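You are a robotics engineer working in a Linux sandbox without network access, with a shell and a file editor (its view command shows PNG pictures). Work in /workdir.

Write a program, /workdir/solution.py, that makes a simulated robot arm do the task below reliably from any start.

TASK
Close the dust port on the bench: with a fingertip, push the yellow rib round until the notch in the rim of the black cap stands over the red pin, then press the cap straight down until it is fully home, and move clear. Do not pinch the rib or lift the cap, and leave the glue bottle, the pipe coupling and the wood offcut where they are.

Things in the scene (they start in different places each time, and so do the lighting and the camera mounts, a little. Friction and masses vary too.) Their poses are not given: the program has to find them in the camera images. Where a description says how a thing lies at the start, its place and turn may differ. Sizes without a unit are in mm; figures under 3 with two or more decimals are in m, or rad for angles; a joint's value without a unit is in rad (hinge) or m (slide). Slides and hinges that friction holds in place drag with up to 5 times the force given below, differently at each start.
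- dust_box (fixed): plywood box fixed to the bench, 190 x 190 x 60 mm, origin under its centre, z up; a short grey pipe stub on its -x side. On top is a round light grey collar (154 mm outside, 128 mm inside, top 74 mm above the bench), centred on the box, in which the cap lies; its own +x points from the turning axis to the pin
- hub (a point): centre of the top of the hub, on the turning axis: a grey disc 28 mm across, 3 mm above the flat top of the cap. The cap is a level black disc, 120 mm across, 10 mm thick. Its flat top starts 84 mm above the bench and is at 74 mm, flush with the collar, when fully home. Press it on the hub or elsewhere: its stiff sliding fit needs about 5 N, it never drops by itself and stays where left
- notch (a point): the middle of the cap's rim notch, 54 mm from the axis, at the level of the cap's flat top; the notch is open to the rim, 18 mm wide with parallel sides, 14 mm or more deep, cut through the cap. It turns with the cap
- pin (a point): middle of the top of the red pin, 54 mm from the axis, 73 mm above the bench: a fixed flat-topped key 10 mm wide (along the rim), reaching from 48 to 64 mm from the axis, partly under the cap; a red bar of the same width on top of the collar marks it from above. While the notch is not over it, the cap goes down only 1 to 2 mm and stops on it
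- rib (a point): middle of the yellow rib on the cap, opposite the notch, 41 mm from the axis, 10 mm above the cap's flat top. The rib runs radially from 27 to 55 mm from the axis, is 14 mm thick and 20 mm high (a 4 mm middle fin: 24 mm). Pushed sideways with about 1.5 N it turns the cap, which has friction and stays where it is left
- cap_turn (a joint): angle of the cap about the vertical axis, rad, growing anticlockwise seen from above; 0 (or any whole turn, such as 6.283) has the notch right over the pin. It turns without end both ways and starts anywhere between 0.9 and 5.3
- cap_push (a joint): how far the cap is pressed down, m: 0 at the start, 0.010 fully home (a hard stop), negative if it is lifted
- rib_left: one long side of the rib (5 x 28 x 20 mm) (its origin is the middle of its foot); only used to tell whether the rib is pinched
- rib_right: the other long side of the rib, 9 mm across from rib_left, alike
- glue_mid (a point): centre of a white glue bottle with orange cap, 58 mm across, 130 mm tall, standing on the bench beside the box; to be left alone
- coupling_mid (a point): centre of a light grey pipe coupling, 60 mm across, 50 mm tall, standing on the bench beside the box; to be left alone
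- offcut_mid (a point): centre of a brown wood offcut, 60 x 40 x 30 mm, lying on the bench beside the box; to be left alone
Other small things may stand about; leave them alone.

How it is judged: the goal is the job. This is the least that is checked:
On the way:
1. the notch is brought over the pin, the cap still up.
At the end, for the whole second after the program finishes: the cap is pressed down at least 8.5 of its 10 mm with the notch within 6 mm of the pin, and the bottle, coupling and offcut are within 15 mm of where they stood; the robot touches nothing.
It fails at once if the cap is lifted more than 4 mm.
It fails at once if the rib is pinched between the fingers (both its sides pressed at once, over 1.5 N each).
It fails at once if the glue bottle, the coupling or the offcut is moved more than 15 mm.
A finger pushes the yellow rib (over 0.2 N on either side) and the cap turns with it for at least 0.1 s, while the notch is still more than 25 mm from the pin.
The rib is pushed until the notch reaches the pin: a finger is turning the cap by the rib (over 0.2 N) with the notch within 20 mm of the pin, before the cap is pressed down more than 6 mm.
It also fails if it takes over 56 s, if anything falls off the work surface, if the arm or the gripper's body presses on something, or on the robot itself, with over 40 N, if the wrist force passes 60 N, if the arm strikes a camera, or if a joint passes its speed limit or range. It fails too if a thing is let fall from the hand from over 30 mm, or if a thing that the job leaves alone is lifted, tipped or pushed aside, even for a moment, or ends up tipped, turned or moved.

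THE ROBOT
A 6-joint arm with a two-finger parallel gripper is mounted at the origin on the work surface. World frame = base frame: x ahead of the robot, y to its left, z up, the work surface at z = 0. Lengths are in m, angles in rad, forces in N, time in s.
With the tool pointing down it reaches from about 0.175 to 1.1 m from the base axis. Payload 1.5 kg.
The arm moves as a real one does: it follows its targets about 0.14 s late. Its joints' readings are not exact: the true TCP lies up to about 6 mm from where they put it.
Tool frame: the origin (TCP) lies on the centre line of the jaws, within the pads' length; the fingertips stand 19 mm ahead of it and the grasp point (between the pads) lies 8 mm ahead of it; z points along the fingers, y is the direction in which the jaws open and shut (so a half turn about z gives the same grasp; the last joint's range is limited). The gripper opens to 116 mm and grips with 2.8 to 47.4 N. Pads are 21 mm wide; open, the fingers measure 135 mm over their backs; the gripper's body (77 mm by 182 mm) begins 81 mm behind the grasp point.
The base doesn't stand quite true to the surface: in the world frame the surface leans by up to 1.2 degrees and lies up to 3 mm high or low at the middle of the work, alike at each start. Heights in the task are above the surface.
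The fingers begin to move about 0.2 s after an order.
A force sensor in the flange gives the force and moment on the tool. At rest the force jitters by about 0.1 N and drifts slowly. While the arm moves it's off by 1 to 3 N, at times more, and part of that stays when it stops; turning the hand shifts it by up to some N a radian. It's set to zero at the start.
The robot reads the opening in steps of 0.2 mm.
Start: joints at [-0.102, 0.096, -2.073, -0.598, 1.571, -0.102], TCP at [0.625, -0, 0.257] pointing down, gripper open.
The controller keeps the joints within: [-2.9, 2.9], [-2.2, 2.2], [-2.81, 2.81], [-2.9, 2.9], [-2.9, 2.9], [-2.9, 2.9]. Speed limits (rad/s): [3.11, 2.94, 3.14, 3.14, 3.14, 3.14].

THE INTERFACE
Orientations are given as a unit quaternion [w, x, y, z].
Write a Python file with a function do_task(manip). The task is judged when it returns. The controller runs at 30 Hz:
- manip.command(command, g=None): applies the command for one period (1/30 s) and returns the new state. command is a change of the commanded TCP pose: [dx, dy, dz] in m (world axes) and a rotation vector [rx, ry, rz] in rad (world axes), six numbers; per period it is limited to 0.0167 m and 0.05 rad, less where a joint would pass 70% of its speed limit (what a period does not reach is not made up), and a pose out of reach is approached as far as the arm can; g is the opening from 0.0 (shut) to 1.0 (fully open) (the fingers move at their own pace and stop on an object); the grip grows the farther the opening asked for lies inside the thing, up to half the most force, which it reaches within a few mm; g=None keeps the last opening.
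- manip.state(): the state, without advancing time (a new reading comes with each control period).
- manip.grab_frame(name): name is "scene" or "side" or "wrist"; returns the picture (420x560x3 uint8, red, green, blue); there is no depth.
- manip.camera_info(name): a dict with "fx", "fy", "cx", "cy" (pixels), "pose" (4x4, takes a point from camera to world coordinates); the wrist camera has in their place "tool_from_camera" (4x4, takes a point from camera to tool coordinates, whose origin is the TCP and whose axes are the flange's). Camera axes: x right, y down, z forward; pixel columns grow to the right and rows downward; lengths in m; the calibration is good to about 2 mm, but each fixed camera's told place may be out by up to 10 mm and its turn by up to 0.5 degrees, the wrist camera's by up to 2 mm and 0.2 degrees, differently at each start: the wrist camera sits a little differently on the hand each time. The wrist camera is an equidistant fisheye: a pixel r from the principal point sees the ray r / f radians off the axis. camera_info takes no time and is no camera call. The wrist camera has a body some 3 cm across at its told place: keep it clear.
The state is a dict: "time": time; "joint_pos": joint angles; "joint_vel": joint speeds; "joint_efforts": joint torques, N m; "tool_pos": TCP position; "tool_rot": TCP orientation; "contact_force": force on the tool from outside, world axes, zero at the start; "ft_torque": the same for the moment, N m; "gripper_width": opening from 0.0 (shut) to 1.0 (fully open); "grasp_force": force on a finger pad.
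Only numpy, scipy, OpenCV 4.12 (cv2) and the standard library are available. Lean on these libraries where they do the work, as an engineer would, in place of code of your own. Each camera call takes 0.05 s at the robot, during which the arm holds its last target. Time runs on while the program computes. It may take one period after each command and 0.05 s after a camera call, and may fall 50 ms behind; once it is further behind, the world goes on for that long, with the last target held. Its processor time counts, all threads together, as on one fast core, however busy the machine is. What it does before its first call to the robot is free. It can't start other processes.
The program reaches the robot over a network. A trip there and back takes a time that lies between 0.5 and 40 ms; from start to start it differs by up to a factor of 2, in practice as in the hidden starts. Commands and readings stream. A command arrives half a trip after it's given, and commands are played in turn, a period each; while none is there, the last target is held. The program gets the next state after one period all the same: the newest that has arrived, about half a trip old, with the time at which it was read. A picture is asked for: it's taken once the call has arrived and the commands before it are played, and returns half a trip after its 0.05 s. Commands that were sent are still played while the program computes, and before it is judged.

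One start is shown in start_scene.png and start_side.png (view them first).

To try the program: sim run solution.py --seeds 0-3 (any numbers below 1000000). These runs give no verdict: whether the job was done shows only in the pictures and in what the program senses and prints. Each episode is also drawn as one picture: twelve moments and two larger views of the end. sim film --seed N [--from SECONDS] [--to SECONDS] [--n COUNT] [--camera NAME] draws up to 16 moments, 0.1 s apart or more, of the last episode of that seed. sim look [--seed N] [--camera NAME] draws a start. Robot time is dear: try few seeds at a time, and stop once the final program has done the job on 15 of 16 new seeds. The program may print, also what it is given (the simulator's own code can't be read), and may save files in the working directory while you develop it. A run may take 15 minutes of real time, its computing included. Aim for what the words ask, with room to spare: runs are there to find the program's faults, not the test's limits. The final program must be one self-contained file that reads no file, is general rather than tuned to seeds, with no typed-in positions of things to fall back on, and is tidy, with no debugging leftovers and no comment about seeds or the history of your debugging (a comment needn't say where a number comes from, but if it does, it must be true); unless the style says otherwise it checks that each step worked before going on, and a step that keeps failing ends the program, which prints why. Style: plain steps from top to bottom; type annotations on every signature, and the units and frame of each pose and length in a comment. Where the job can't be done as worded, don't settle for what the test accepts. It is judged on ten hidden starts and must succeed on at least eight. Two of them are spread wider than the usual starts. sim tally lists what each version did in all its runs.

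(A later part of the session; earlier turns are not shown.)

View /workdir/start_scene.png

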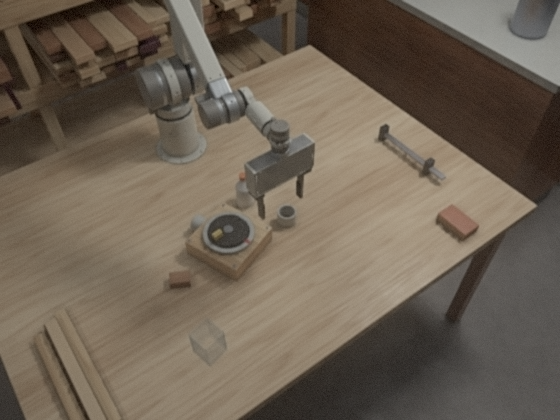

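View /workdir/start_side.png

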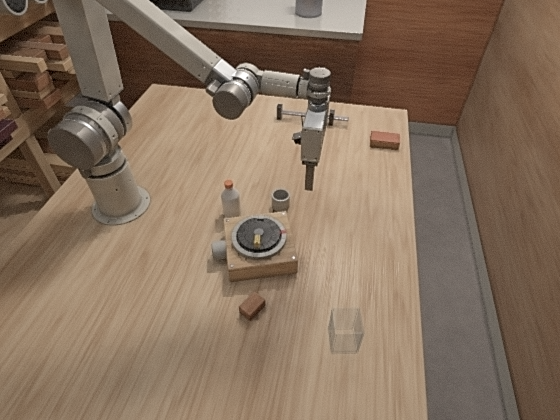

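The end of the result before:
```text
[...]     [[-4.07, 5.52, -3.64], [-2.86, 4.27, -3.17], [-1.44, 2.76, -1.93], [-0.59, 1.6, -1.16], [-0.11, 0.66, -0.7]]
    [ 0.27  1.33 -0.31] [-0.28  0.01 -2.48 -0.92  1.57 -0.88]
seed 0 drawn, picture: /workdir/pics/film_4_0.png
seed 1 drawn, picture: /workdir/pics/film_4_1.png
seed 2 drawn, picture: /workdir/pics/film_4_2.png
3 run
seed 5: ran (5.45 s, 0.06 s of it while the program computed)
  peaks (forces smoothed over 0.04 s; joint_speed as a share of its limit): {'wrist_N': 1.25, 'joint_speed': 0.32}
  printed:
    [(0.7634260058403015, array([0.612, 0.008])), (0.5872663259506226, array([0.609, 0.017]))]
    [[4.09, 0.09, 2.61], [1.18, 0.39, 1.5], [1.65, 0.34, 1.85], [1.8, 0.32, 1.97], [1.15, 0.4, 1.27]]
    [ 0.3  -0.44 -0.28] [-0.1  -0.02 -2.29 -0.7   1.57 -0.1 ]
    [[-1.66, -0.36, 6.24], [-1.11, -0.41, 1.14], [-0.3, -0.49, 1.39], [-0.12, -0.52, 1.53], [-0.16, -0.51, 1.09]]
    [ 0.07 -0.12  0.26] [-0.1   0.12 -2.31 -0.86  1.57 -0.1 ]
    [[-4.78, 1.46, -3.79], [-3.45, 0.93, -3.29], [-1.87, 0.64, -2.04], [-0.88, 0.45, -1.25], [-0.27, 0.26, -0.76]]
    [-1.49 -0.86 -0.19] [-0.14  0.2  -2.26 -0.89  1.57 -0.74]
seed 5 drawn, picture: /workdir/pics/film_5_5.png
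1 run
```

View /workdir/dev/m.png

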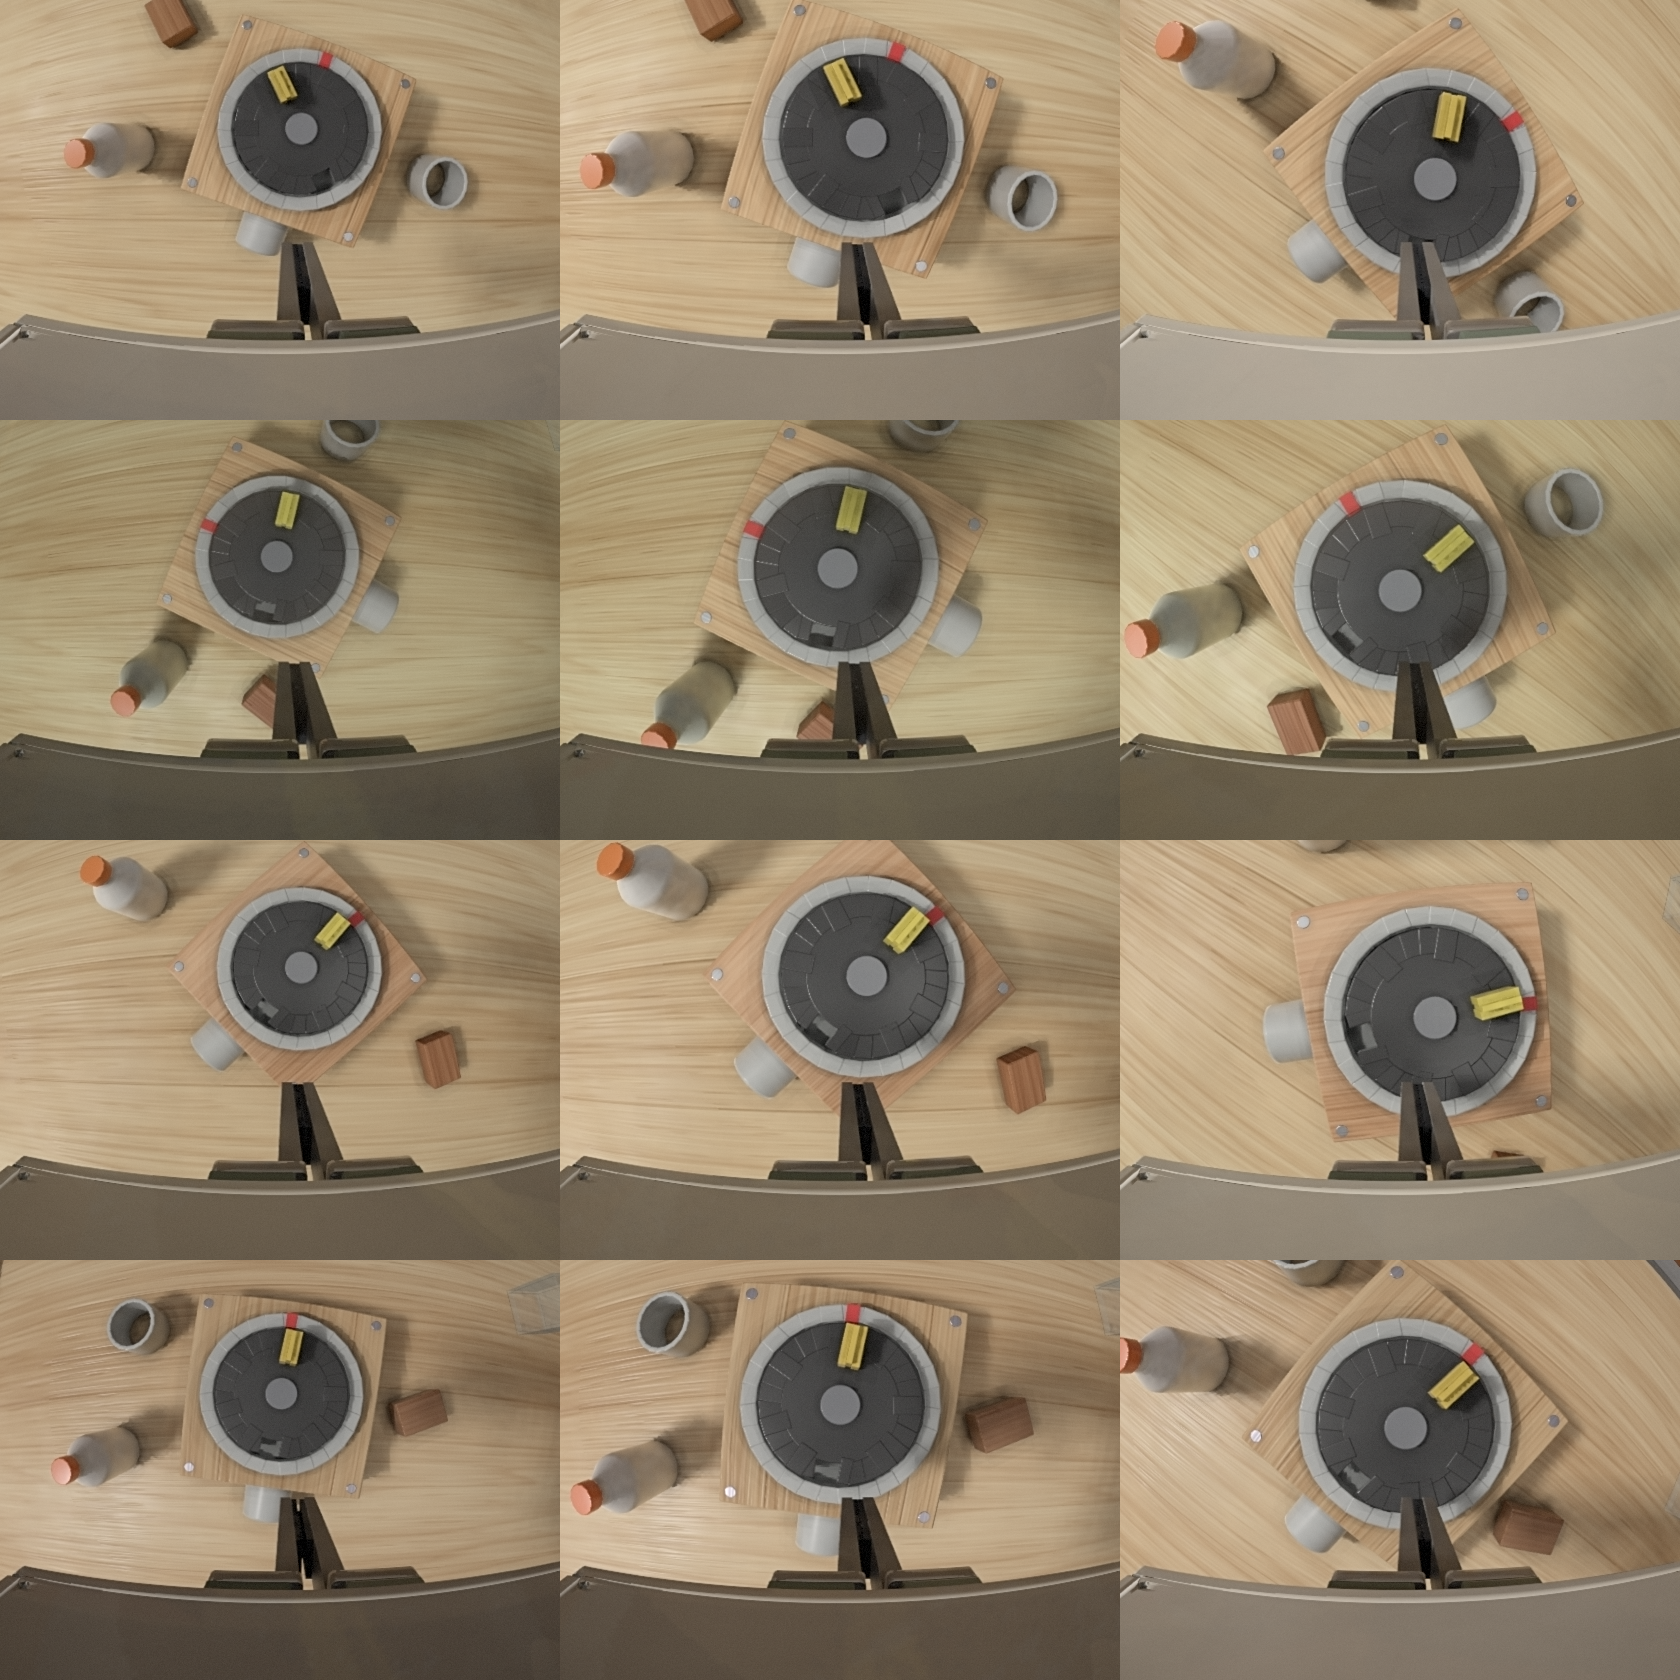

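```bash
cd /workdir; python3 -c "
import cv2,numpy as np,glob,pickle
D=[pickle.load(open(f,'rb')) for f in sorted(glob.glob('dev/p1_*'))]
c=[cv2.resize(d['views'][1][0][25:325,160:430],None,fx=3,fy=3,interpolation=cv2.INTER_CUBIC) for d in D]
cv2.imwrite('dev/m.png',np.vstack([np.hstack(c[:2]),np.hstack(c[2:])])[...,::-1])
for d in D: print(d['info'])"
```

View /workdir/dev/m.png

View /workdir/pics/film_4_0.png

```text
{'fx': 326.3510053107605, 'fy': 326.3510053107605, 'cx': 278.94831297571915, 'cy': 213.66420105732246, 'tool_from_camera': array([[-5.51591876e-04, -9.73197524e-01, -2.29970160e-01,
         6.88133863e-02],
       [ 9.99999543e-01, -3.57196609e-04, -8.86935801e-04,
        -9.64718905e-03],
       [ 7.81019164e-04, -2.29970544e-01,  9.73197276e-01,
        -1.60518042e-01],
       [ 0.00000000e+00,  0.00000000e+00,  0.00000000e+00,
         1.00000000e+00]])}
{'fx': 326.3510053107605, 'fy': 326.3510053107605, 'cx': 278.94831297571915, 'cy': 213.66420105732246, 'tool_from_camera': array([[-5.51591876e-04, -9.73197524e-01, -2.29970160e-01,
         6.88126149e-02],
       [ 9.99999543e-01, -3.57196609e-04, -8.86935801e-04,
        -9.64609832e-03],
       [ 7.81019164e-04, -2.29970544e-01,  9.73197276e-01,
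        -1.60519154e-01],
       [ 0.00000000e+00,  0.00000000e+00,  0.00000000e+00,
         1.00000000e+00]])}
{'fx': 326.3510053107605, 'fy': 326.3510053107605, 'cx': 278.94831297571915, 'cy': 213.66420105732246, 'tool_from_camera': array([[-5.51591876e-04, -9.73197524e-01, -2.29970160e-01,
         6.88126626e-02],
       [ 9.99999543e-01, -3.57196609e-04, -8.86935801e-04,
        -9.64661461e-03],
       [ 7.81019164e-04, -2.29970544e-01,  9.73197276e-01,
        -1.60519436e-01],
       [ 0.00000000e+00,  0.00000000e+00,  0.00000000e+00,
         1.00000000e+00]])}
{'fx': 326.3510053107605, 'fy': 326.3510053107605, 'cx': 278.94831297571915, 'cy': 213.66420105732246, 'tool_from_camera': array([[-5.51591876e-04, -9.73197524e-01, -2.29970160e-01,
         6.88134135e-02],
       [ 9.99999543e-01, -3.57196609e-04, -8.86935801e-04,
        -9.64759415e-03],
       [ 7.81019164e-04, -2.29970544e-01,  9.73197276e-01,
        -1.60518288e-01],
       [ 0.00000000e+00,  0.00000000e+00,  0.00000000e+00,
         1.00000000e+00]])}
```

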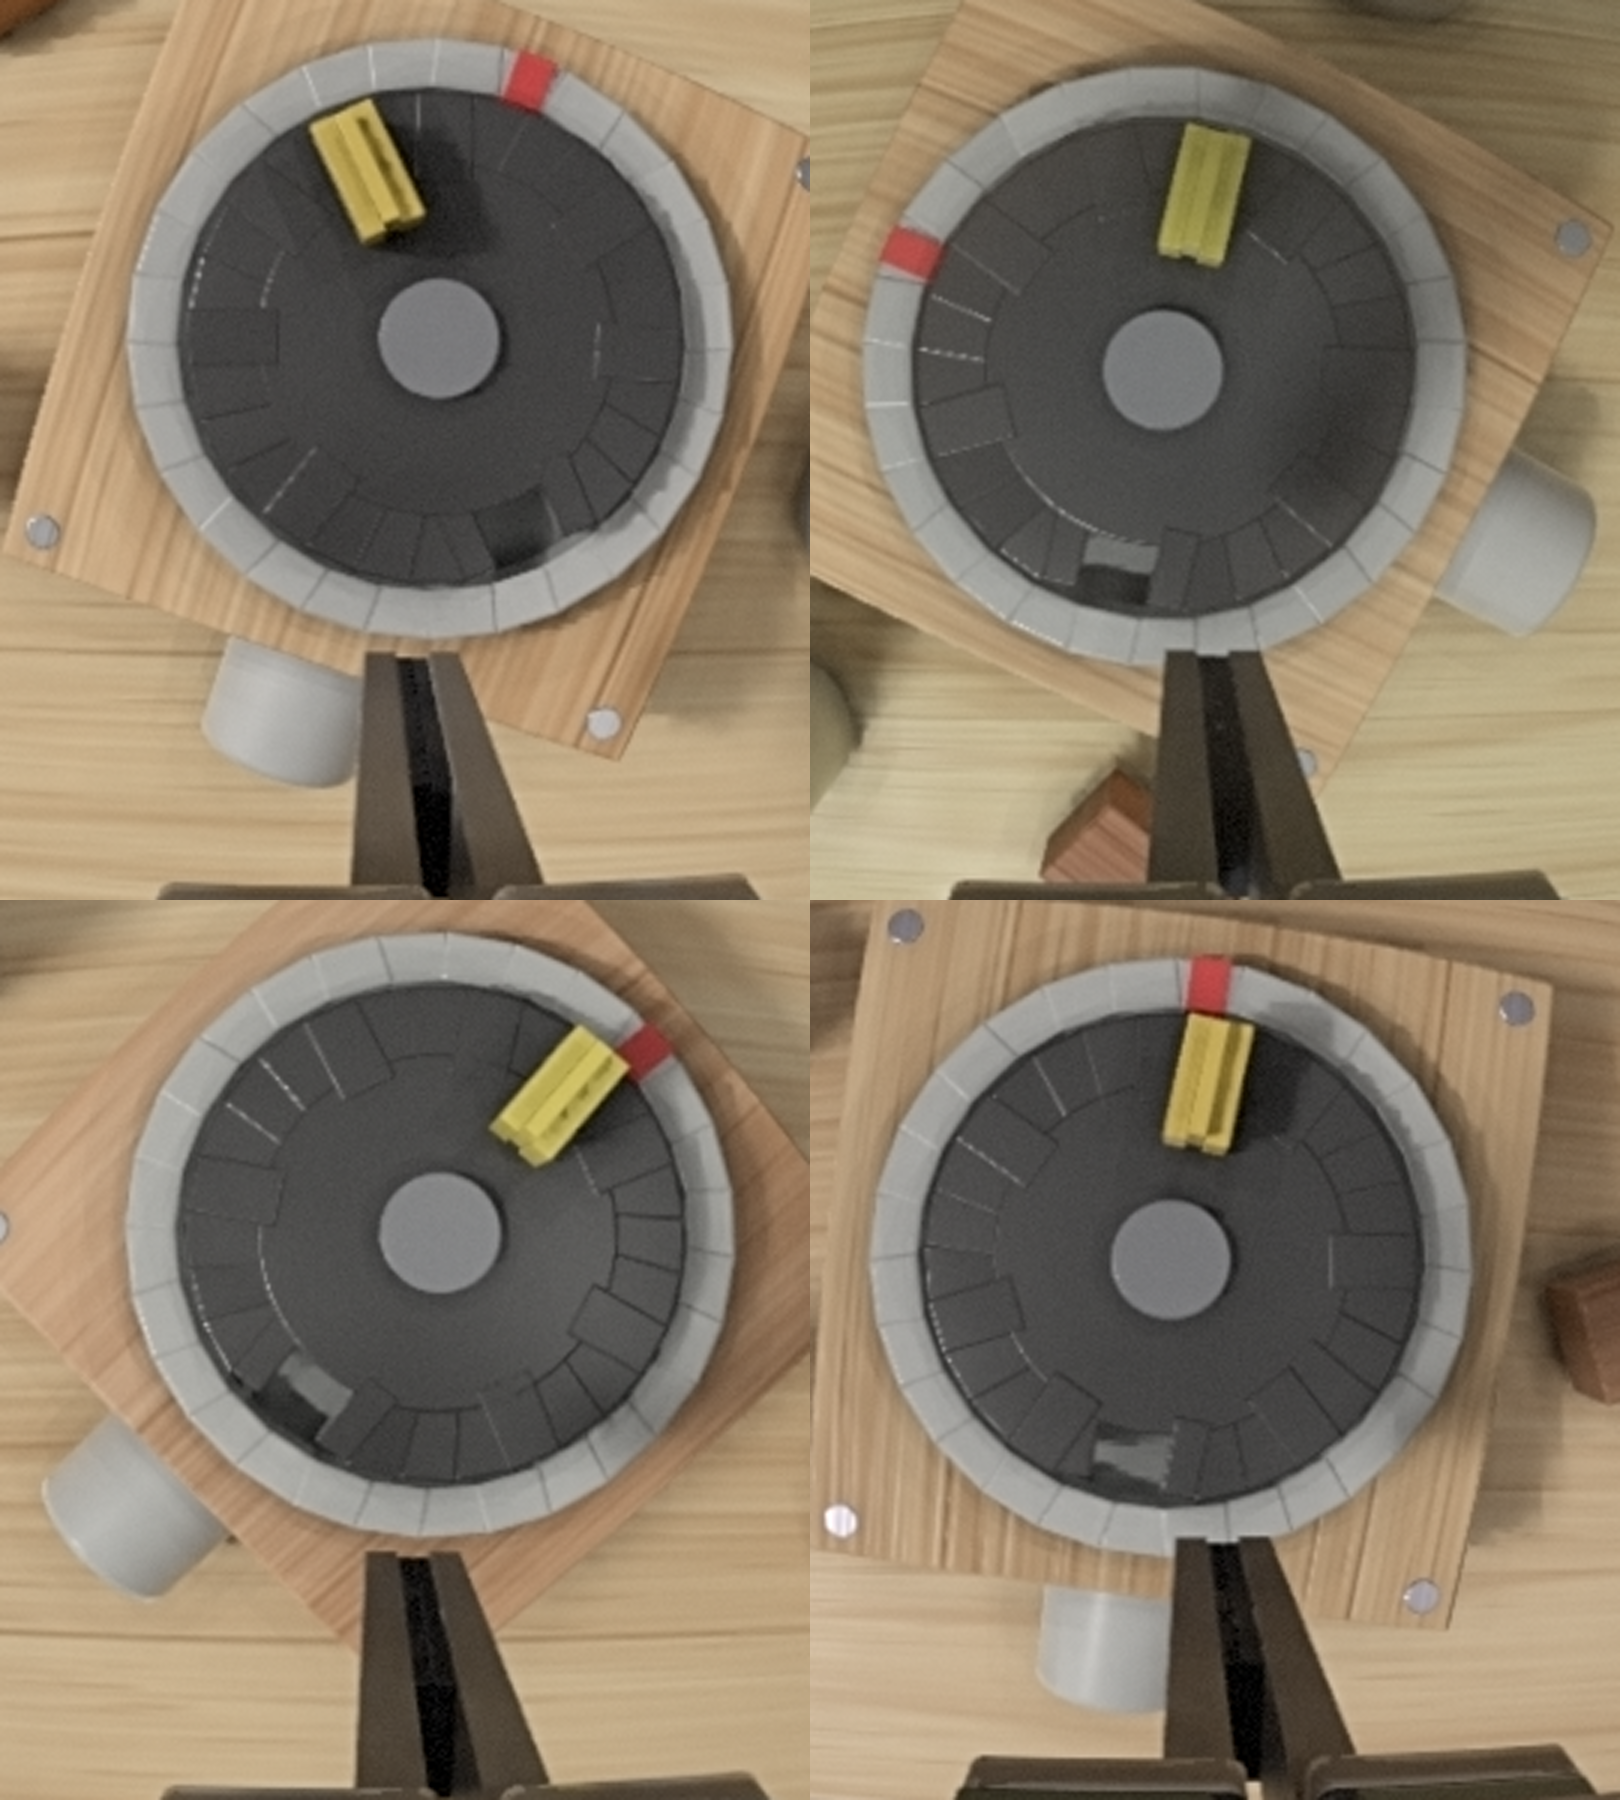

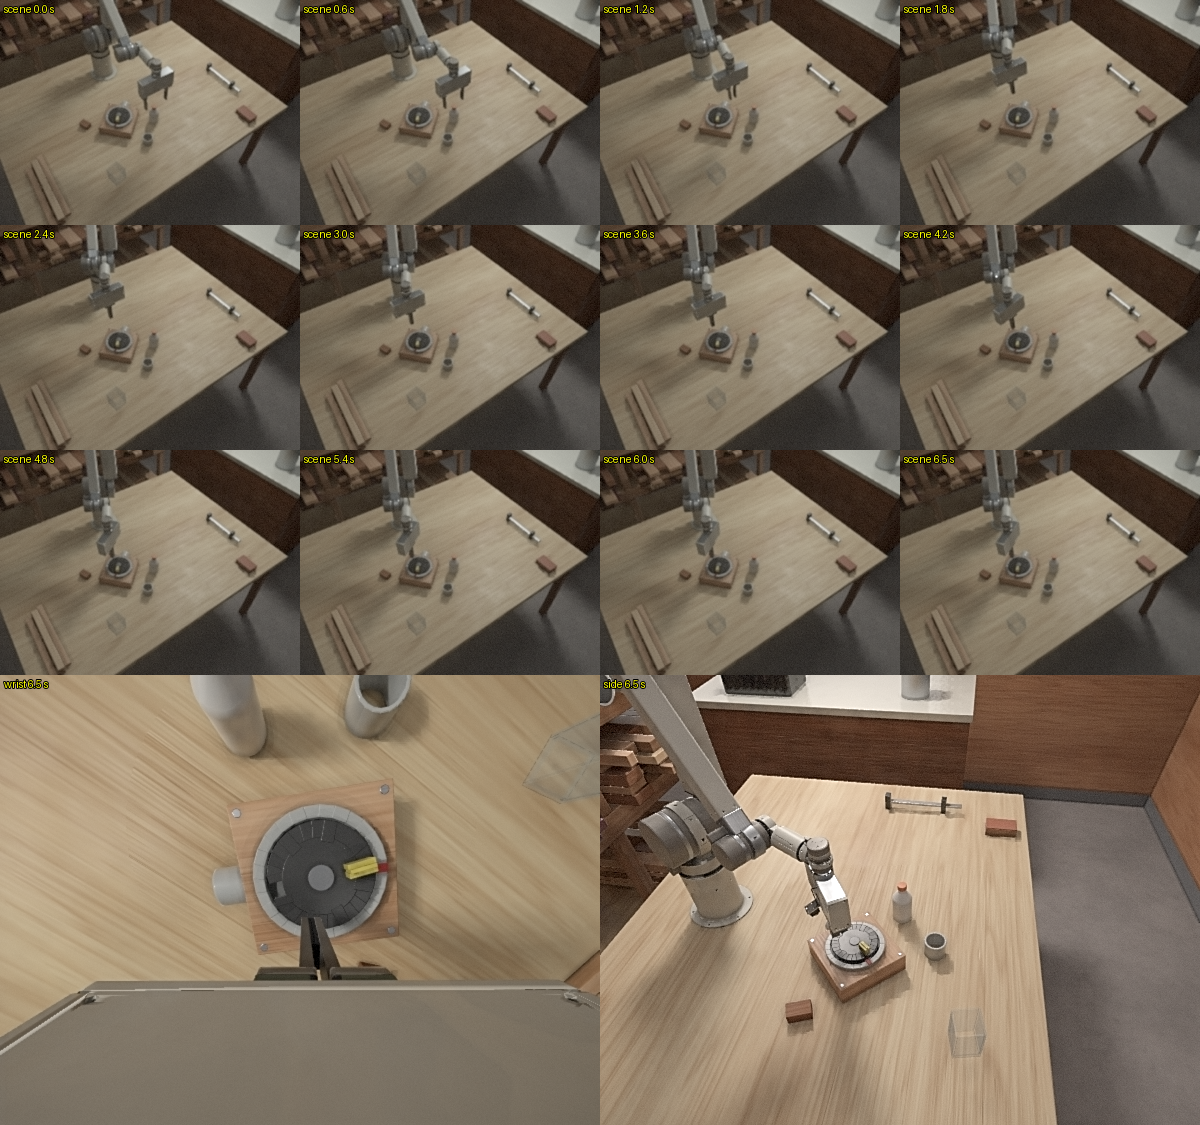

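```bash
cd /workdir; cat > solution.py <<'E'
"""Close the dust port: push the rib round until the notch is over the pin, then press the cap home.

The fingers stay shut throughout and serve as one fingertip, so the rib cannot come between them.
Lengths are in m, angles in rad, forces in N, times in s. "World" is the robot's base frame.
A bearing is an angle about world +z, anticlockwise from world +x.
"""
from dataclasses import dataclass
from typing import Any

import cv2
import numpy as np
from scipy.optimize import least_squares
from scipy.spatial.transform import Rotation

# The port (m): radii from the turning axis, heights above the collar's top with the cap up.
COLLAR_ABOVE_BENCH = 0.074
COLLAR_RADIUS = 0.077
COLLAR_BORE_RADIUS = 0.064
CAP_RADIUS = 0.060
CAP_HEIGHT = 0.010
CAP_STROKE = 0.010
HUB_RADIUS = 0.014
HUB_HEIGHT = 0.013
RIB_RADIUS = 0.041
RIB_HEIGHT = 0.030
RIB_LENGTH = 0.028
RIB_THICKNESS = 0.014
BAR_WIDTH = 0.010

# The shut fingers (m, tool frame): reach along z, half sizes of the tip along x and y.
TIP_AHEAD = 0.019
TIP_HALF_X = 0.0105
TIP_HALF_Y = 0.0095

# Heights of the fingertip (m above the collar's top).
FIRST_LOOK_HEIGHT = 0.145
LOOK_HEIGHT = 0.072
CROSSING_HEIGHT = 0.050
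PUSH_HEIGHT = 0.020

SURVEY_SHIFT = np.array([-0.10, 0.0, 0.17])  # m, world: from the start to a view of the whole bench
PERIOD = 1 / 30           # s
TRAVEL_SPEED = 0.25       # m/s
NEAR_SPEED = 0.07         # m/s, beside the rib
PUSH_SPEED = 0.045        # m/s
PRESS_SPEED = 0.010       # m/s
YAW_SPEED = 0.9           # rad/s
RIB_GAP = 0.007           # m, between fingertip and rib while the tip goes down or up
STOP_SHORT = 0.12         # rad, left over by a long push for a short, exact one
ALIGNED = 0.03            # rad; the notch clears the pin up to about 0.065
BUMP_FORCE = 15.0         # N, ends a move that should touch nothing
JAM_FORCE = 22.0          # N, ends a push on the rib
TOUCH_FORCE = 3.0         # N
PRESS_FORCE = 32.0        # N; the cap's fit drags with up to 25
HOME_SLACK = 0.001        # m, by which the measured stroke may fall short
MAX_PUSHES = 5
MAX_PRESSES = 2
LAST_START = 46.0         # s, no push or press is begun after this


class StepFailed(Exception):
    """A step did not work; the message says why."""


@dataclass
class Picture:
    rgb: np.ndarray
    info: dict
    pose: np.ndarray      # 4x4, camera to world, m
    fisheye: bool


@dataclass
class Port:
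    centre: np.ndarray    # m, world: the turning axis at the level of the collar's top
    pin: float            # rad, bearing of the pin from the axis
    rib: float            # rad, bearing of the rib from the axis

    def turn_left(self) -> float:
        """The shortest turn (rad, anticlockwise) that brings the notch over the pin."""
        return wrap(self.pin + np.pi - self.rib)


def wrap(angle: float) -> float:
    """The same angle (rad) between -pi and pi."""
    return float((angle + np.pi) % (2 * np.pi) - np.pi)


def heading(bearing: float | np.ndarray) -> np.ndarray:
    """Level unit vectors (world) of the given bearings (rad)."""
    return np.stack([np.cos(bearing), np.sin(bearing), np.zeros_like(bearing)], axis=-1)


def up(height: float) -> np.ndarray:
    """A vertical offset (m, world)."""
    return np.array([0.0, 0.0, height])


def pointing_down(yaw: float) -> Rotation:
    """Tool orientation (world) with the fingers down and tool x at bearing `yaw` (rad)."""
    return Rotation.from_euler("xz", [np.pi, yaw])


def ease(duration: float) -> np.ndarray:
    """Shares of a move, one per period, that start and stop gently; top speed is 1.5 / duration."""
    u = np.linspace(0.0, 1.0, int(max(duration, 0.3) / PERIOD) + 1)[1:]
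    return u * u * (3 - 2 * u)


# ---------------------------------------------------------------------------------- the arm

class Arm:
    """Moves the shut fingertip by absolute targets, with the tool pointing down."""

    def __init__(self, manip: Any) -> None:
        self.manip = manip
        self.state = manip.state()
        self.target = self.tip()                   # m, world: where the tip is told to be
        self.rotation = self.measured_rotation()   # world: how the tool is told to lie
        self.force_zero = np.zeros(3)              # N, world

    def measured_rotation(self) -> Rotation:
        """Tool orientation (world)."""
        return Rotation.from_quat(np.roll(self.state["tool_rot"], -1))

    def tip(self) -> np.ndarray:
        """Measured place of the fingertip (m, world)."""
        return np.asarray(self.state["tool_pos"]) - up(TIP_AHEAD)

    def force(self) -> np.ndarray:
        """Force on the tool since the last tare (N, world)."""
        return np.asarray(self.state["contact_force"]) - self.force_zero

    def step(self, target: np.ndarray, rotation: Rotation | None = None) -> None:
        """Aim the tip at `target` (m, world) for one period."""
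        rotation = self.rotation if rotation is None else rotation
        turn = (rotation * self.rotation.inv()).as_rotvec()
        self.state = self.manip.command(np.r_[target - self.target, turn], 0.0)
        self.target, self.rotation = np.array(target), rotation

    def tare(self) -> None:
        """Hold still and take the force reading as zero."""
        readings = []
        for _ in range(5):
            self.step(self.target)
            readings.append(self.state["contact_force"])
        self.force_zero = np.mean(readings, axis=0)

    def move(self, goal: np.ndarray, speed: float, yaw: float | None = None,
             guarded: bool = True) -> None:
        """Move the tip straight to `goal` (m, world), turning tool x to bearing `yaw` (rad)."""
        start, first = self.target, self.rotation
        turn = np.zeros(3) if yaw is None else (pointing_down(yaw) * first.inv()).as_rotvec()
        duration = 1.5 * max(np.linalg.norm(goal - start) / speed, np.linalg.norm(turn) / YAW_SPEED)
        for share in ease(duration):
            self.step(start + share * (goal - start), Rotation.from_rotvec(share * turn) * first)
            if guarded and np.linalg.norm(self.force()) > BUMP_FORCE:
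                raise StepFailed("the hand met something in its way")

    def settle(self, tolerance: float = 0.0015) -> None:
        """Wait, for a second at most, until the tip rests within `tolerance` (m) of its target."""
        for _ in range(30):
            before = self.tip()
            self.step(self.target)
            at_rest = np.linalg.norm(self.tip() - before) < 0.005 * PERIOD
            if at_rest and np.linalg.norm(self.tip() - self.target) < tolerance:
                return

    def picture(self, name: str) -> Picture:
        """A picture with its camera's pose; the arm should be at rest."""
        info = self.manip.camera_info(name)
        rgb = self.manip.grab_frame(name)
        self.step(self.target)
        if name != "wrist":
            return Picture(rgb, info, np.asarray(info["pose"]), False)
        tool = np.eye(4)   # tool to world, m
        tool[:3, :3] = self.measured_rotation().as_matrix()
        tool[:3, 3] = self.state["tool_pos"]
        return Picture(rgb, info, tool @ info["tool_from_camera"], True)


# ---------------------------------------------------------------------------------- vision

def colours_at(picture: Picture, points: np.ndarray) -> np.ndarray:
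    """The colours (RGB, float) seen at a 2-D array of points (m, world)."""
    x, y, z = np.moveaxis((points - picture.pose[:3, 3]) @ picture.pose[:3, :3], -1, 0)
    off_axis = np.hypot(x, y) + 1e-12
    scale = np.arctan2(off_axis, z) / off_axis if picture.fisheye else 1 / np.maximum(z, 1e-3)
    columns = (picture.info["cx"] + picture.info["fx"] * scale * x).astype(np.float32)
    rows = (picture.info["cy"] + picture.info["fy"] * scale * y).astype(np.float32)
    return cv2.remap(picture.rgb.astype(np.float32), columns, rows, cv2.INTER_LINEAR,
                     borderMode=cv2.BORDER_REPLICATE)


def level_grid(centre: np.ndarray, half_width: float, pitch: float) -> np.ndarray:
    """A level square grid of points (m, world) about `centre` (m, world)."""
    count = round(half_width / pitch)
    x, y = np.meshgrid(*[np.arange(-count, count + 1) * pitch] * 2)
    return centre + np.dstack([x, y, np.zeros_like(x)])


def match_port(picture: Picture, around: np.ndarray, half_width: float) -> tuple[float, np.ndarray]:
    """Best match of a dark disc in a light ring on wood, within `half_width` (m) of `around`.

    Returns the score and the centre; `around` and the centre are in m, world, at collar level.
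    """
    pitch, margin = 0.003, 30   # m per cell; cells from the template's centre to its edge
    points = level_grid(around, half_width + margin * pitch, pitch)
    lab = cv2.cvtColor(colours_at(picture, points) / 255, cv2.COLOR_RGB2LAB)
    features = np.dstack([2.55 * lab[..., 0], 4 * np.hypot(lab[..., 1], lab[..., 2])])
    radius = np.linalg.norm(level_grid(np.zeros(3), margin * pitch, pitch), axis=-1)
    template = np.empty(radius.shape + (2,), np.float32)   # lightness, colourfulness
    template[:] = 140, 90
    template[radius < COLLAR_RADIUS] = 170, 15
    template[radius < COLLAR_BORE_RADIUS] = 50, 10
    template[radius < HUB_RADIUS] = 110, 10
    _, score, _, (column, row) = cv2.minMaxLoc(
        cv2.matchTemplate(features, template, cv2.TM_CCOEFF_NORMED))
    return score, points[row + margin, column + margin]


def fit_rim(picture: Picture, centre: np.ndarray, radius: float, reach: float,
            by_colour: bool) -> tuple[np.ndarray, float, float]:
    """Fit a level circle to the edge within `reach` (m) of `radius` (m) about `centre` (m, world).

    Outwards the edge goes from grey to wood if `by_colour`, else from light to dark.
    Returns the centre (m, world), the radius (m) and the share of the edge that fits.
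    """
    spokes = heading(np.linspace(0, 2 * np.pi, 120, endpoint=False))
    radii = np.arange(radius - reach - 0.002, radius + reach + 0.002, 0.0001)
    rgb = colours_at(picture, centre + spokes[:, None] * radii[None, :, None])
    total = rgb.sum(axis=-1)
    profile = (rgb[..., 0] - rgb[..., 2]) / (total + 30) if by_colour else -total
    slope = np.gradient(cv2.GaussianBlur(profile, (41, 1), 6), axis=1)[:, 20:-20]
    edge = spokes[:, :2] * radii[20 + slope.argmax(axis=1), None]   # m, from `centre`
    fit = least_squares(lambda c: np.linalg.norm(edge - c[:2], axis=1) - c[2], [0.0, 0.0, radius],
                        loss="cauchy", f_scale=0.0005, x_scale=0.001)
    return centre + np.r_[fit.x[:2], 0.0], fit.x[2], float(np.mean(np.abs(fit.fun) < 0.001))


def mark_bearing(picture: Picture, centre: np.ndarray, inner: float, outer: float,
                 colour: str, area: float) -> float:
    """Bearing (rad) from `centre` (m, world) of the yellow or red mark that lies at its level.

    The mark is sought between radii `inner` and `outer` (m) and should cover about `area` (m^2).
    """
    pitch = 0.0004   # m per cell
    points = level_grid(centre, outer, pitch)
    offsets = points - centre
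    radius = np.linalg.norm(offsets, axis=-1)
    red, green, blue = cv2.split(colours_at(picture, points))
    excess = np.minimum(red, green) - blue if colour == "yellow" else red - np.maximum(green, blue)
    strength = excess / (red + green + blue + 60)
    ring = (radius > inner) & (radius < outer)
    ranked = np.sort(strength[ring])
    background, mark = np.median(ranked), ranked[-int(0.4 * area / pitch ** 2)]
    mask = ring & (strength > (background + mark) / 2)
    count, labels, stats, _ = cv2.connectedComponentsWithStats(mask.astype(np.uint8))
    if count < 2 or mark - background < 0.06:
        raise StepFailed(f"no {colour} mark is to be seen on the port")
    largest = 1 + stats[1:, cv2.CC_STAT_AREA].argmax()
    if not 0.6 < stats[largest, cv2.CC_STAT_AREA] * pitch ** 2 / area < 1.8:
        raise StepFailed(f"the {colour} mark on the port has the wrong size")
    x, y, _ = offsets[labels == largest].mean(axis=0)
    return float(np.arctan2(y, x))


def measure_port(picture: Picture, guess: np.ndarray, doubt: float) -> Port:
    """Measure the port in a wrist picture; its centre is within `doubt` (m) of `guess` (m, world)."""
    camera = picture.pose[:3, 3]   # m, world
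    _, centre = match_port(picture, guess, doubt)
    for reach in (0.007, 0.003):
        centre, radius, share = fit_rim(picture, centre, COLLAR_RADIUS, reach, by_colour=True)
        centre = camera + (centre - camera) * COLLAR_RADIUS / radius   # its size gives its distance
    if share < 0.55 or abs(centre[2] - COLLAR_ABOVE_BENCH) > 0.025:
        raise StepFailed("the collar is not to be seen")

    # The hub lies between the rib and the red bar in height, so a lean of the bench matters
    # least with it as the centre. If glare hides its edge, the collar's centre stands.
    hub, _, share = fit_rim(picture, centre + up(HUB_HEIGHT), HUB_RADIUS, 0.003, by_colour=False)
    if share > 0.8:
        centre = hub - up(HUB_HEIGHT)

    inner, outer = COLLAR_BORE_RADIUS + 0.002, COLLAR_RADIUS - 0.002
    pin = mark_bearing(picture, centre, inner, outer, "red", BAR_WIDTH * (outer - inner))
    rib = mark_bearing(picture, centre + up(RIB_HEIGHT), HUB_RADIUS, CAP_RADIUS - 0.002, "yellow",
                       RIB_LENGTH * RIB_THICKNESS)
    return Port(centre, pin, rib)


# ---------------------------------------------------------------------------------- the steps

def look(arm: Arm, centre: np.ndarray, yaw: float, height: float, doubt: float = 0.015) -> Port:
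    """Measure the port with the wrist camera right over `centre` (m, world, good to `doubt`, m).

    The fingertip stands `height` (m) above the collar, with tool x at bearing `yaw` (rad).
    """
    mount = np.asarray(arm.manip.camera_info("wrist")["tool_from_camera"])[:3, 3]   # m, tool
    beside = pointing_down(yaw).apply([mount[0], mount[1], 0.0])                    # m, world
    for extra in (0.0, 0.02):
        arm.move(centre - beside + up(height + extra), TRAVEL_SPEED, yaw)
        arm.settle()
        try:
            return measure_port(arm.picture("wrist"), centre, doubt)
        except StepFailed as error:
            failure = error
    raise failure


def find_port(arm: Arm) -> Port:
    """Survey the bench with all cameras and visit the likely places, best first."""
    arm.move(arm.target + SURVEY_SHIFT, TRAVEL_SPEED, yaw=0.0)
    arm.settle(0.004)
    below = np.r_[arm.target[:2] - SURVEY_SHIFT[:2], COLLAR_ABOVE_BENCH]   # m, world
    matches = [match_port(arm.picture(name), below, 0.40) for name in ("wrist", "side", "scene")]
    for _, centre in sorted(matches, key=lambda match: -match[0]):
        try:
            return look(arm, centre, 0.0, FIRST_LOOK_HEIGHT, doubt=0.06)
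        except StepFailed as error:
            print(f"Not the port: {error}.")
    raise StepFailed("the port was not found")


def working_yaw(port: Port) -> float:
    """Bearing (rad) of tool x that lays a finger's back flat on the rib when the turn ends."""
    outward = np.arctan2(port.centre[1], port.centre[0])
    return float(outward + wrap(2 * (port.pin - outward)) / 2)


def beside_rib(port: Port, rib: float, sense: float, yaw: float, gap: float) -> np.ndarray:
    """Place of the tip (m, world) `gap` (m) behind a rib at bearing `rib` (rad).

    The rib is to go anticlockwise if `sense` is 1, clockwise if -1; tool x has bearing `yaw` (rad).
    """
    tip_half = TIP_HALF_X * abs(np.sin(rib - yaw)) + TIP_HALF_Y * abs(np.cos(rib - yaw))
    forward = sense * heading(rib + np.pi / 2)
    return (port.centre + up(PUSH_HEIGHT) + RIB_RADIUS * heading(rib)
            - (RIB_THICKNESS / 2 + tip_half + gap) * forward)


def push_rib(arm: Arm, port: Port, turn: float, yaw: float, play: float) -> float:
    """Turn the cap by `turn` (rad, anticlockwise), back off the rib and rise clear of it.

    `play` (m) is how much farther than its nominal place the tip must go to move the rib.
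    Returns the bearing (rad) at which the rib would lie by the tip's readings, without play.
    """
    sense, goal = float(np.sign(turn)), port.rib + turn
    forward = sense * heading(goal + np.pi / 2)

    # Go down behind the rib.
    entry = beside_rib(port, port.rib, sense, yaw, RIB_GAP)
    arm.move(entry + up(CROSSING_HEIGHT - PUSH_HEIGHT), TRAVEL_SPEED)
    arm.settle(0.003)
    arm.tare()
    arm.move(entry, NEAR_SPEED)
    arm.settle(0.002)

    # Sweep round to just short of the goal.
    first = port.rib - sense * RIB_GAP / RIB_RADIUS
    last = goal - sense * 0.002 / RIB_RADIUS
    for share in ease(1.5 * abs(last - first) * RIB_RADIUS / PUSH_SPEED):
        bearing = first + share * (last - first)
        lead = bearing + sense * (1 - share) * RIB_GAP / RIB_RADIUS
        arm.step(beside_rib(port, lead, sense, yaw, (1 - share) * RIB_GAP - share * play))
        if np.linalg.norm(arm.force()) > JAM_FORCE:
            break

    # Creep on until the tip's readings, which lag behind its targets, reach the goal.
    finish = beside_rib(port, goal, sense, yaw, 0.0)
    for _ in range(75):
        left = (finish - arm.tip()) @ forward + play
        if left < 0.0003 or np.linalg.norm(arm.force()) > JAM_FORCE:
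            break
        arm.step(arm.target + forward * min(0.001 + left, 0.003) * PERIOD)

    # Back off before rising, so that the finger cannot drag the cap up.
    reached = (arm.tip() - finish) @ forward   # m past the nominal finish
    stop = arm.target
    for share in ease(0.4):
        arm.step(stop - share * RIB_GAP * forward)
        reached = max(reached, (arm.tip() - finish) @ forward)
    arm.settle(0.003)
    arm.move(arm.target + up(CROSSING_HEIGHT - PUSH_HEIGHT), 2 * NEAR_SPEED)
    return goal + sense * reached / RIB_RADIUS


def align_notch(arm: Arm, port: Port, yaw: float) -> Port:
    """Push and look in turn until the notch is seen to stand over the pin."""
    play = {1.0: 0.0, -1.0: 0.0}   # m, learnt for each sense of turning
    for _ in range(MAX_PUSHES):
        turn = port.turn_left()
        if abs(turn) < ALIGNED or arm.state["time"] > LAST_START:
            break
        sense = float(np.sign(turn))
        if abs(turn) > 4 * STOP_SHORT:
            turn -= sense * STOP_SHORT
        expected = push_rib(arm, port, turn, yaw, play[sense])
        port = look(arm, port.centre, yaw, LOOK_HEIGHT)
        play[sense] = float(np.clip(sense * wrap(expected - port.rib) * RIB_RADIUS, -0.004, 0.004))
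        print(f"Pushed the rib: the notch is {np.degrees(port.turn_left()):.1f} deg from the pin.")
    if abs(port.turn_left()) >= ALIGNED:
        raise StepFailed("the notch could not be brought over the pin")
    return port


def press_cap(arm: Arm, port: Port) -> tuple[float, float]:
    """Press on the hub until it goes no farther, then rise clear.

    Returns the tip's heights (m, world z) on touching the hub and on leaving it.
    """
    hub = port.centre + up(HUB_HEIGHT)   # m, world
    arm.move(port.centre + up(CROSSING_HEIGHT), TRAVEL_SPEED)
    arm.move(hub + up(0.007), NEAR_SPEED)
    arm.settle()
    arm.tare()

    touched, held = None, 0
    for _ in range(int(7 / PERIOD)):
        force = arm.force()[2]
        if touched is None and force > TOUCH_FORCE:
            touched = arm.tip()[2]
        held = held + 1 if force > PRESS_FORCE - 3 else 0
        if held > 10 or arm.tip()[2] < hub[2] - 2 * CAP_STROKE:
            break
        speed = PRESS_SPEED * np.clip((PRESS_FORCE - force) / 20, -1.0, 1.0)
        arm.step(arm.target - up(speed * PERIOD))

    for _ in range(int(3 / PERIOD)):
        if arm.force()[2] < TOUCH_FORCE:
            break
        arm.step(arm.target + up(PRESS_SPEED * PERIOD))
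    left = arm.tip()[2]
    arm.move(np.r_[arm.target[:2], port.centre[2] + CROSSING_HEIGHT], 2 * NEAR_SPEED, guarded=False)
    if touched is None:
        raise StepFailed("the fingertip did not find the hub")
    return touched, left


def close_port(arm: Arm) -> None:
    """Find the port, align the notch and press the cap home, checking each step."""
    port = find_port(arm)
    yaw = working_yaw(port)
    port = look(arm, port.centre, yaw, LOOK_HEIGHT)
    print(f"Found the port: the notch is {np.degrees(port.turn_left()):.1f} deg from the pin.")

    top = None   # m, world z: the tip's height on the hub with the cap up
    for _ in range(MAX_PRESSES):
        port = align_notch(arm, port, yaw)
        if arm.state["time"] > LAST_START:
            raise StepFailed("no time is left to press the cap")
        touched, left = press_cap(arm, port)
        top = touched if top is None else top
        print(f"Pressed the cap: it is {1000 * (top - left):.1f} mm down.")
        port = look(arm, port.centre, yaw, LOOK_HEIGHT)
        if top - left > CAP_STROKE - HOME_SLACK:
            print(f"The port is closed, the notch {np.degrees(port.turn_left()):.1f} deg from the pin.")
            return
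    raise StepFailed("the cap does not go home")


def do_task(manip: Any) -> None:
    """Close the dust port, or print why not; either way end with the hand clear."""
    arm = Arm(manip)
    try:
        close_port(arm)
    except StepFailed as error:
        print(f"Stopped: {error}.")
    arm.move(arm.target + up(0.05), 2 * NEAR_SPEED, guarded=False)
    arm.settle(0.004)
E
cat > dev/vis.py <<'E'
import sys,glob,pickle,time; sys.path.insert(0,'/workdir')
from solution import *
for f in sorted(glob.glob('dev/p1_*')):
    d=pickle.load(open(f,'rb'))
    for n in('scene','side'):
        print(n,match_port(Picture(d[n][1],d[n][0],d[n][0]['pose'],False),np.array([.625,0,.074]),.4))
    for im,T in d['views']:
        p=Picture(im,d['info'],T@d['info']['tool_from_camera'],True)
        t=time.time(); q=measure_port(p,np.r_[d['xy'],.074],.06); t=time.time()-t
        a=fit_rim(p,q.centre,COLLAR_RADIUS,.003,True); b=fit_rim(p,q.centre+up(HUB_HEIGHT),HUB_RADIUS,.003,False)
        print((q.centre*1e3).round(1),np.degrees([q.pin,q.rib,q.turn_left()]).round(2),((a[0]-q.centre)*1e3).round(2),round(a[2],2),round(b[1]*1e3,2),b[2],round(t,3))
E
python3 dev/vis.py
```

```text
scene (0.7874751687049866, array([ 0.502, -0.045,  0.074]))
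side (0.7653786540031433, array([ 0.52 , -0.048,  0.074]))
[512.6 -58.5  80.1] [-19.75  24.49 135.76] [-0.17 -0.53  0.  ] 0.97 14.02 1.0 0.031
[512.9 -58.2  79.1] [-19.76  24.51 135.73] [-0.11 -0.54  0.  ] 0.97 13.98 1.0 0.024
[513.5 -58.7  79.2] [-19.91  24.93 135.16] [-0.16 -0.55  0.  ] 0.93 14.01 1.0 0.027
scene (0.39059820771217346, array([0.226, 0.276, 0.074]))
side (0.6777358651161194, array([0.517, 0.111, 0.074]))
[520.1 118.9  79.2] [  64.13  -12.96 -102.91] [ 0.04 -0.25  0.  ] 0.98 13.9 1.0 0.028
[520.4 119.   78.4] [  64.09  -12.92 -102.99] [ 0.03 -0.23  0.  ] 0.95 13.94 1.0 0.027
[519.9 118.5  78.5] [  64.13  -12.73 -103.14] [-0.04 -0.22  0.  ] 0.93 13.93 1.0 0.027
scene (0.7269167304039001, array([ 0.448, -0.135,  0.074]))
side (0.5027415752410889, array([0.574, 0.369, 0.074]))
[ 462.6 -144.9   82. ] [-47.4  -39.29 171.89] [-0.15 -0.45  0.  ] 0.98 13.96 1.0 0.026
[ 462.9 -145.    80.6] [-47.47 -39.15 171.68] [-0.18 -0.39  0.  ] 0.98 13.93 1.0 0.026
[ 463.3 -145.3   80.6] [-47.6  -38.39 170.79] [-0.23 -0.5   0.  ] 0.94 13.95 1.0 0.026
scene (0.7708684206008911, array([0.607, 0.012, 0.074]))
side (0.6039646863937378, array([0.607, 0.021, 0.074]))
[615.8  16.7  78.8] [  -7.87  -12.09 -175.78] [-0.01 -0.39  0.  ] 0.99 13.9 1.0 0.027
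[616.   16.8  77.7] [  -7.85  -12.09 -175.76] [ 0.06 -0.3   0.  ] 0.93 13.94 1.0 0.028
[616.2  18.2  77.9] [  -7.95  -11.84 -176.11] [-0.02 -0.43  0.  ] 0.95 13.92 1.0 0.028
```

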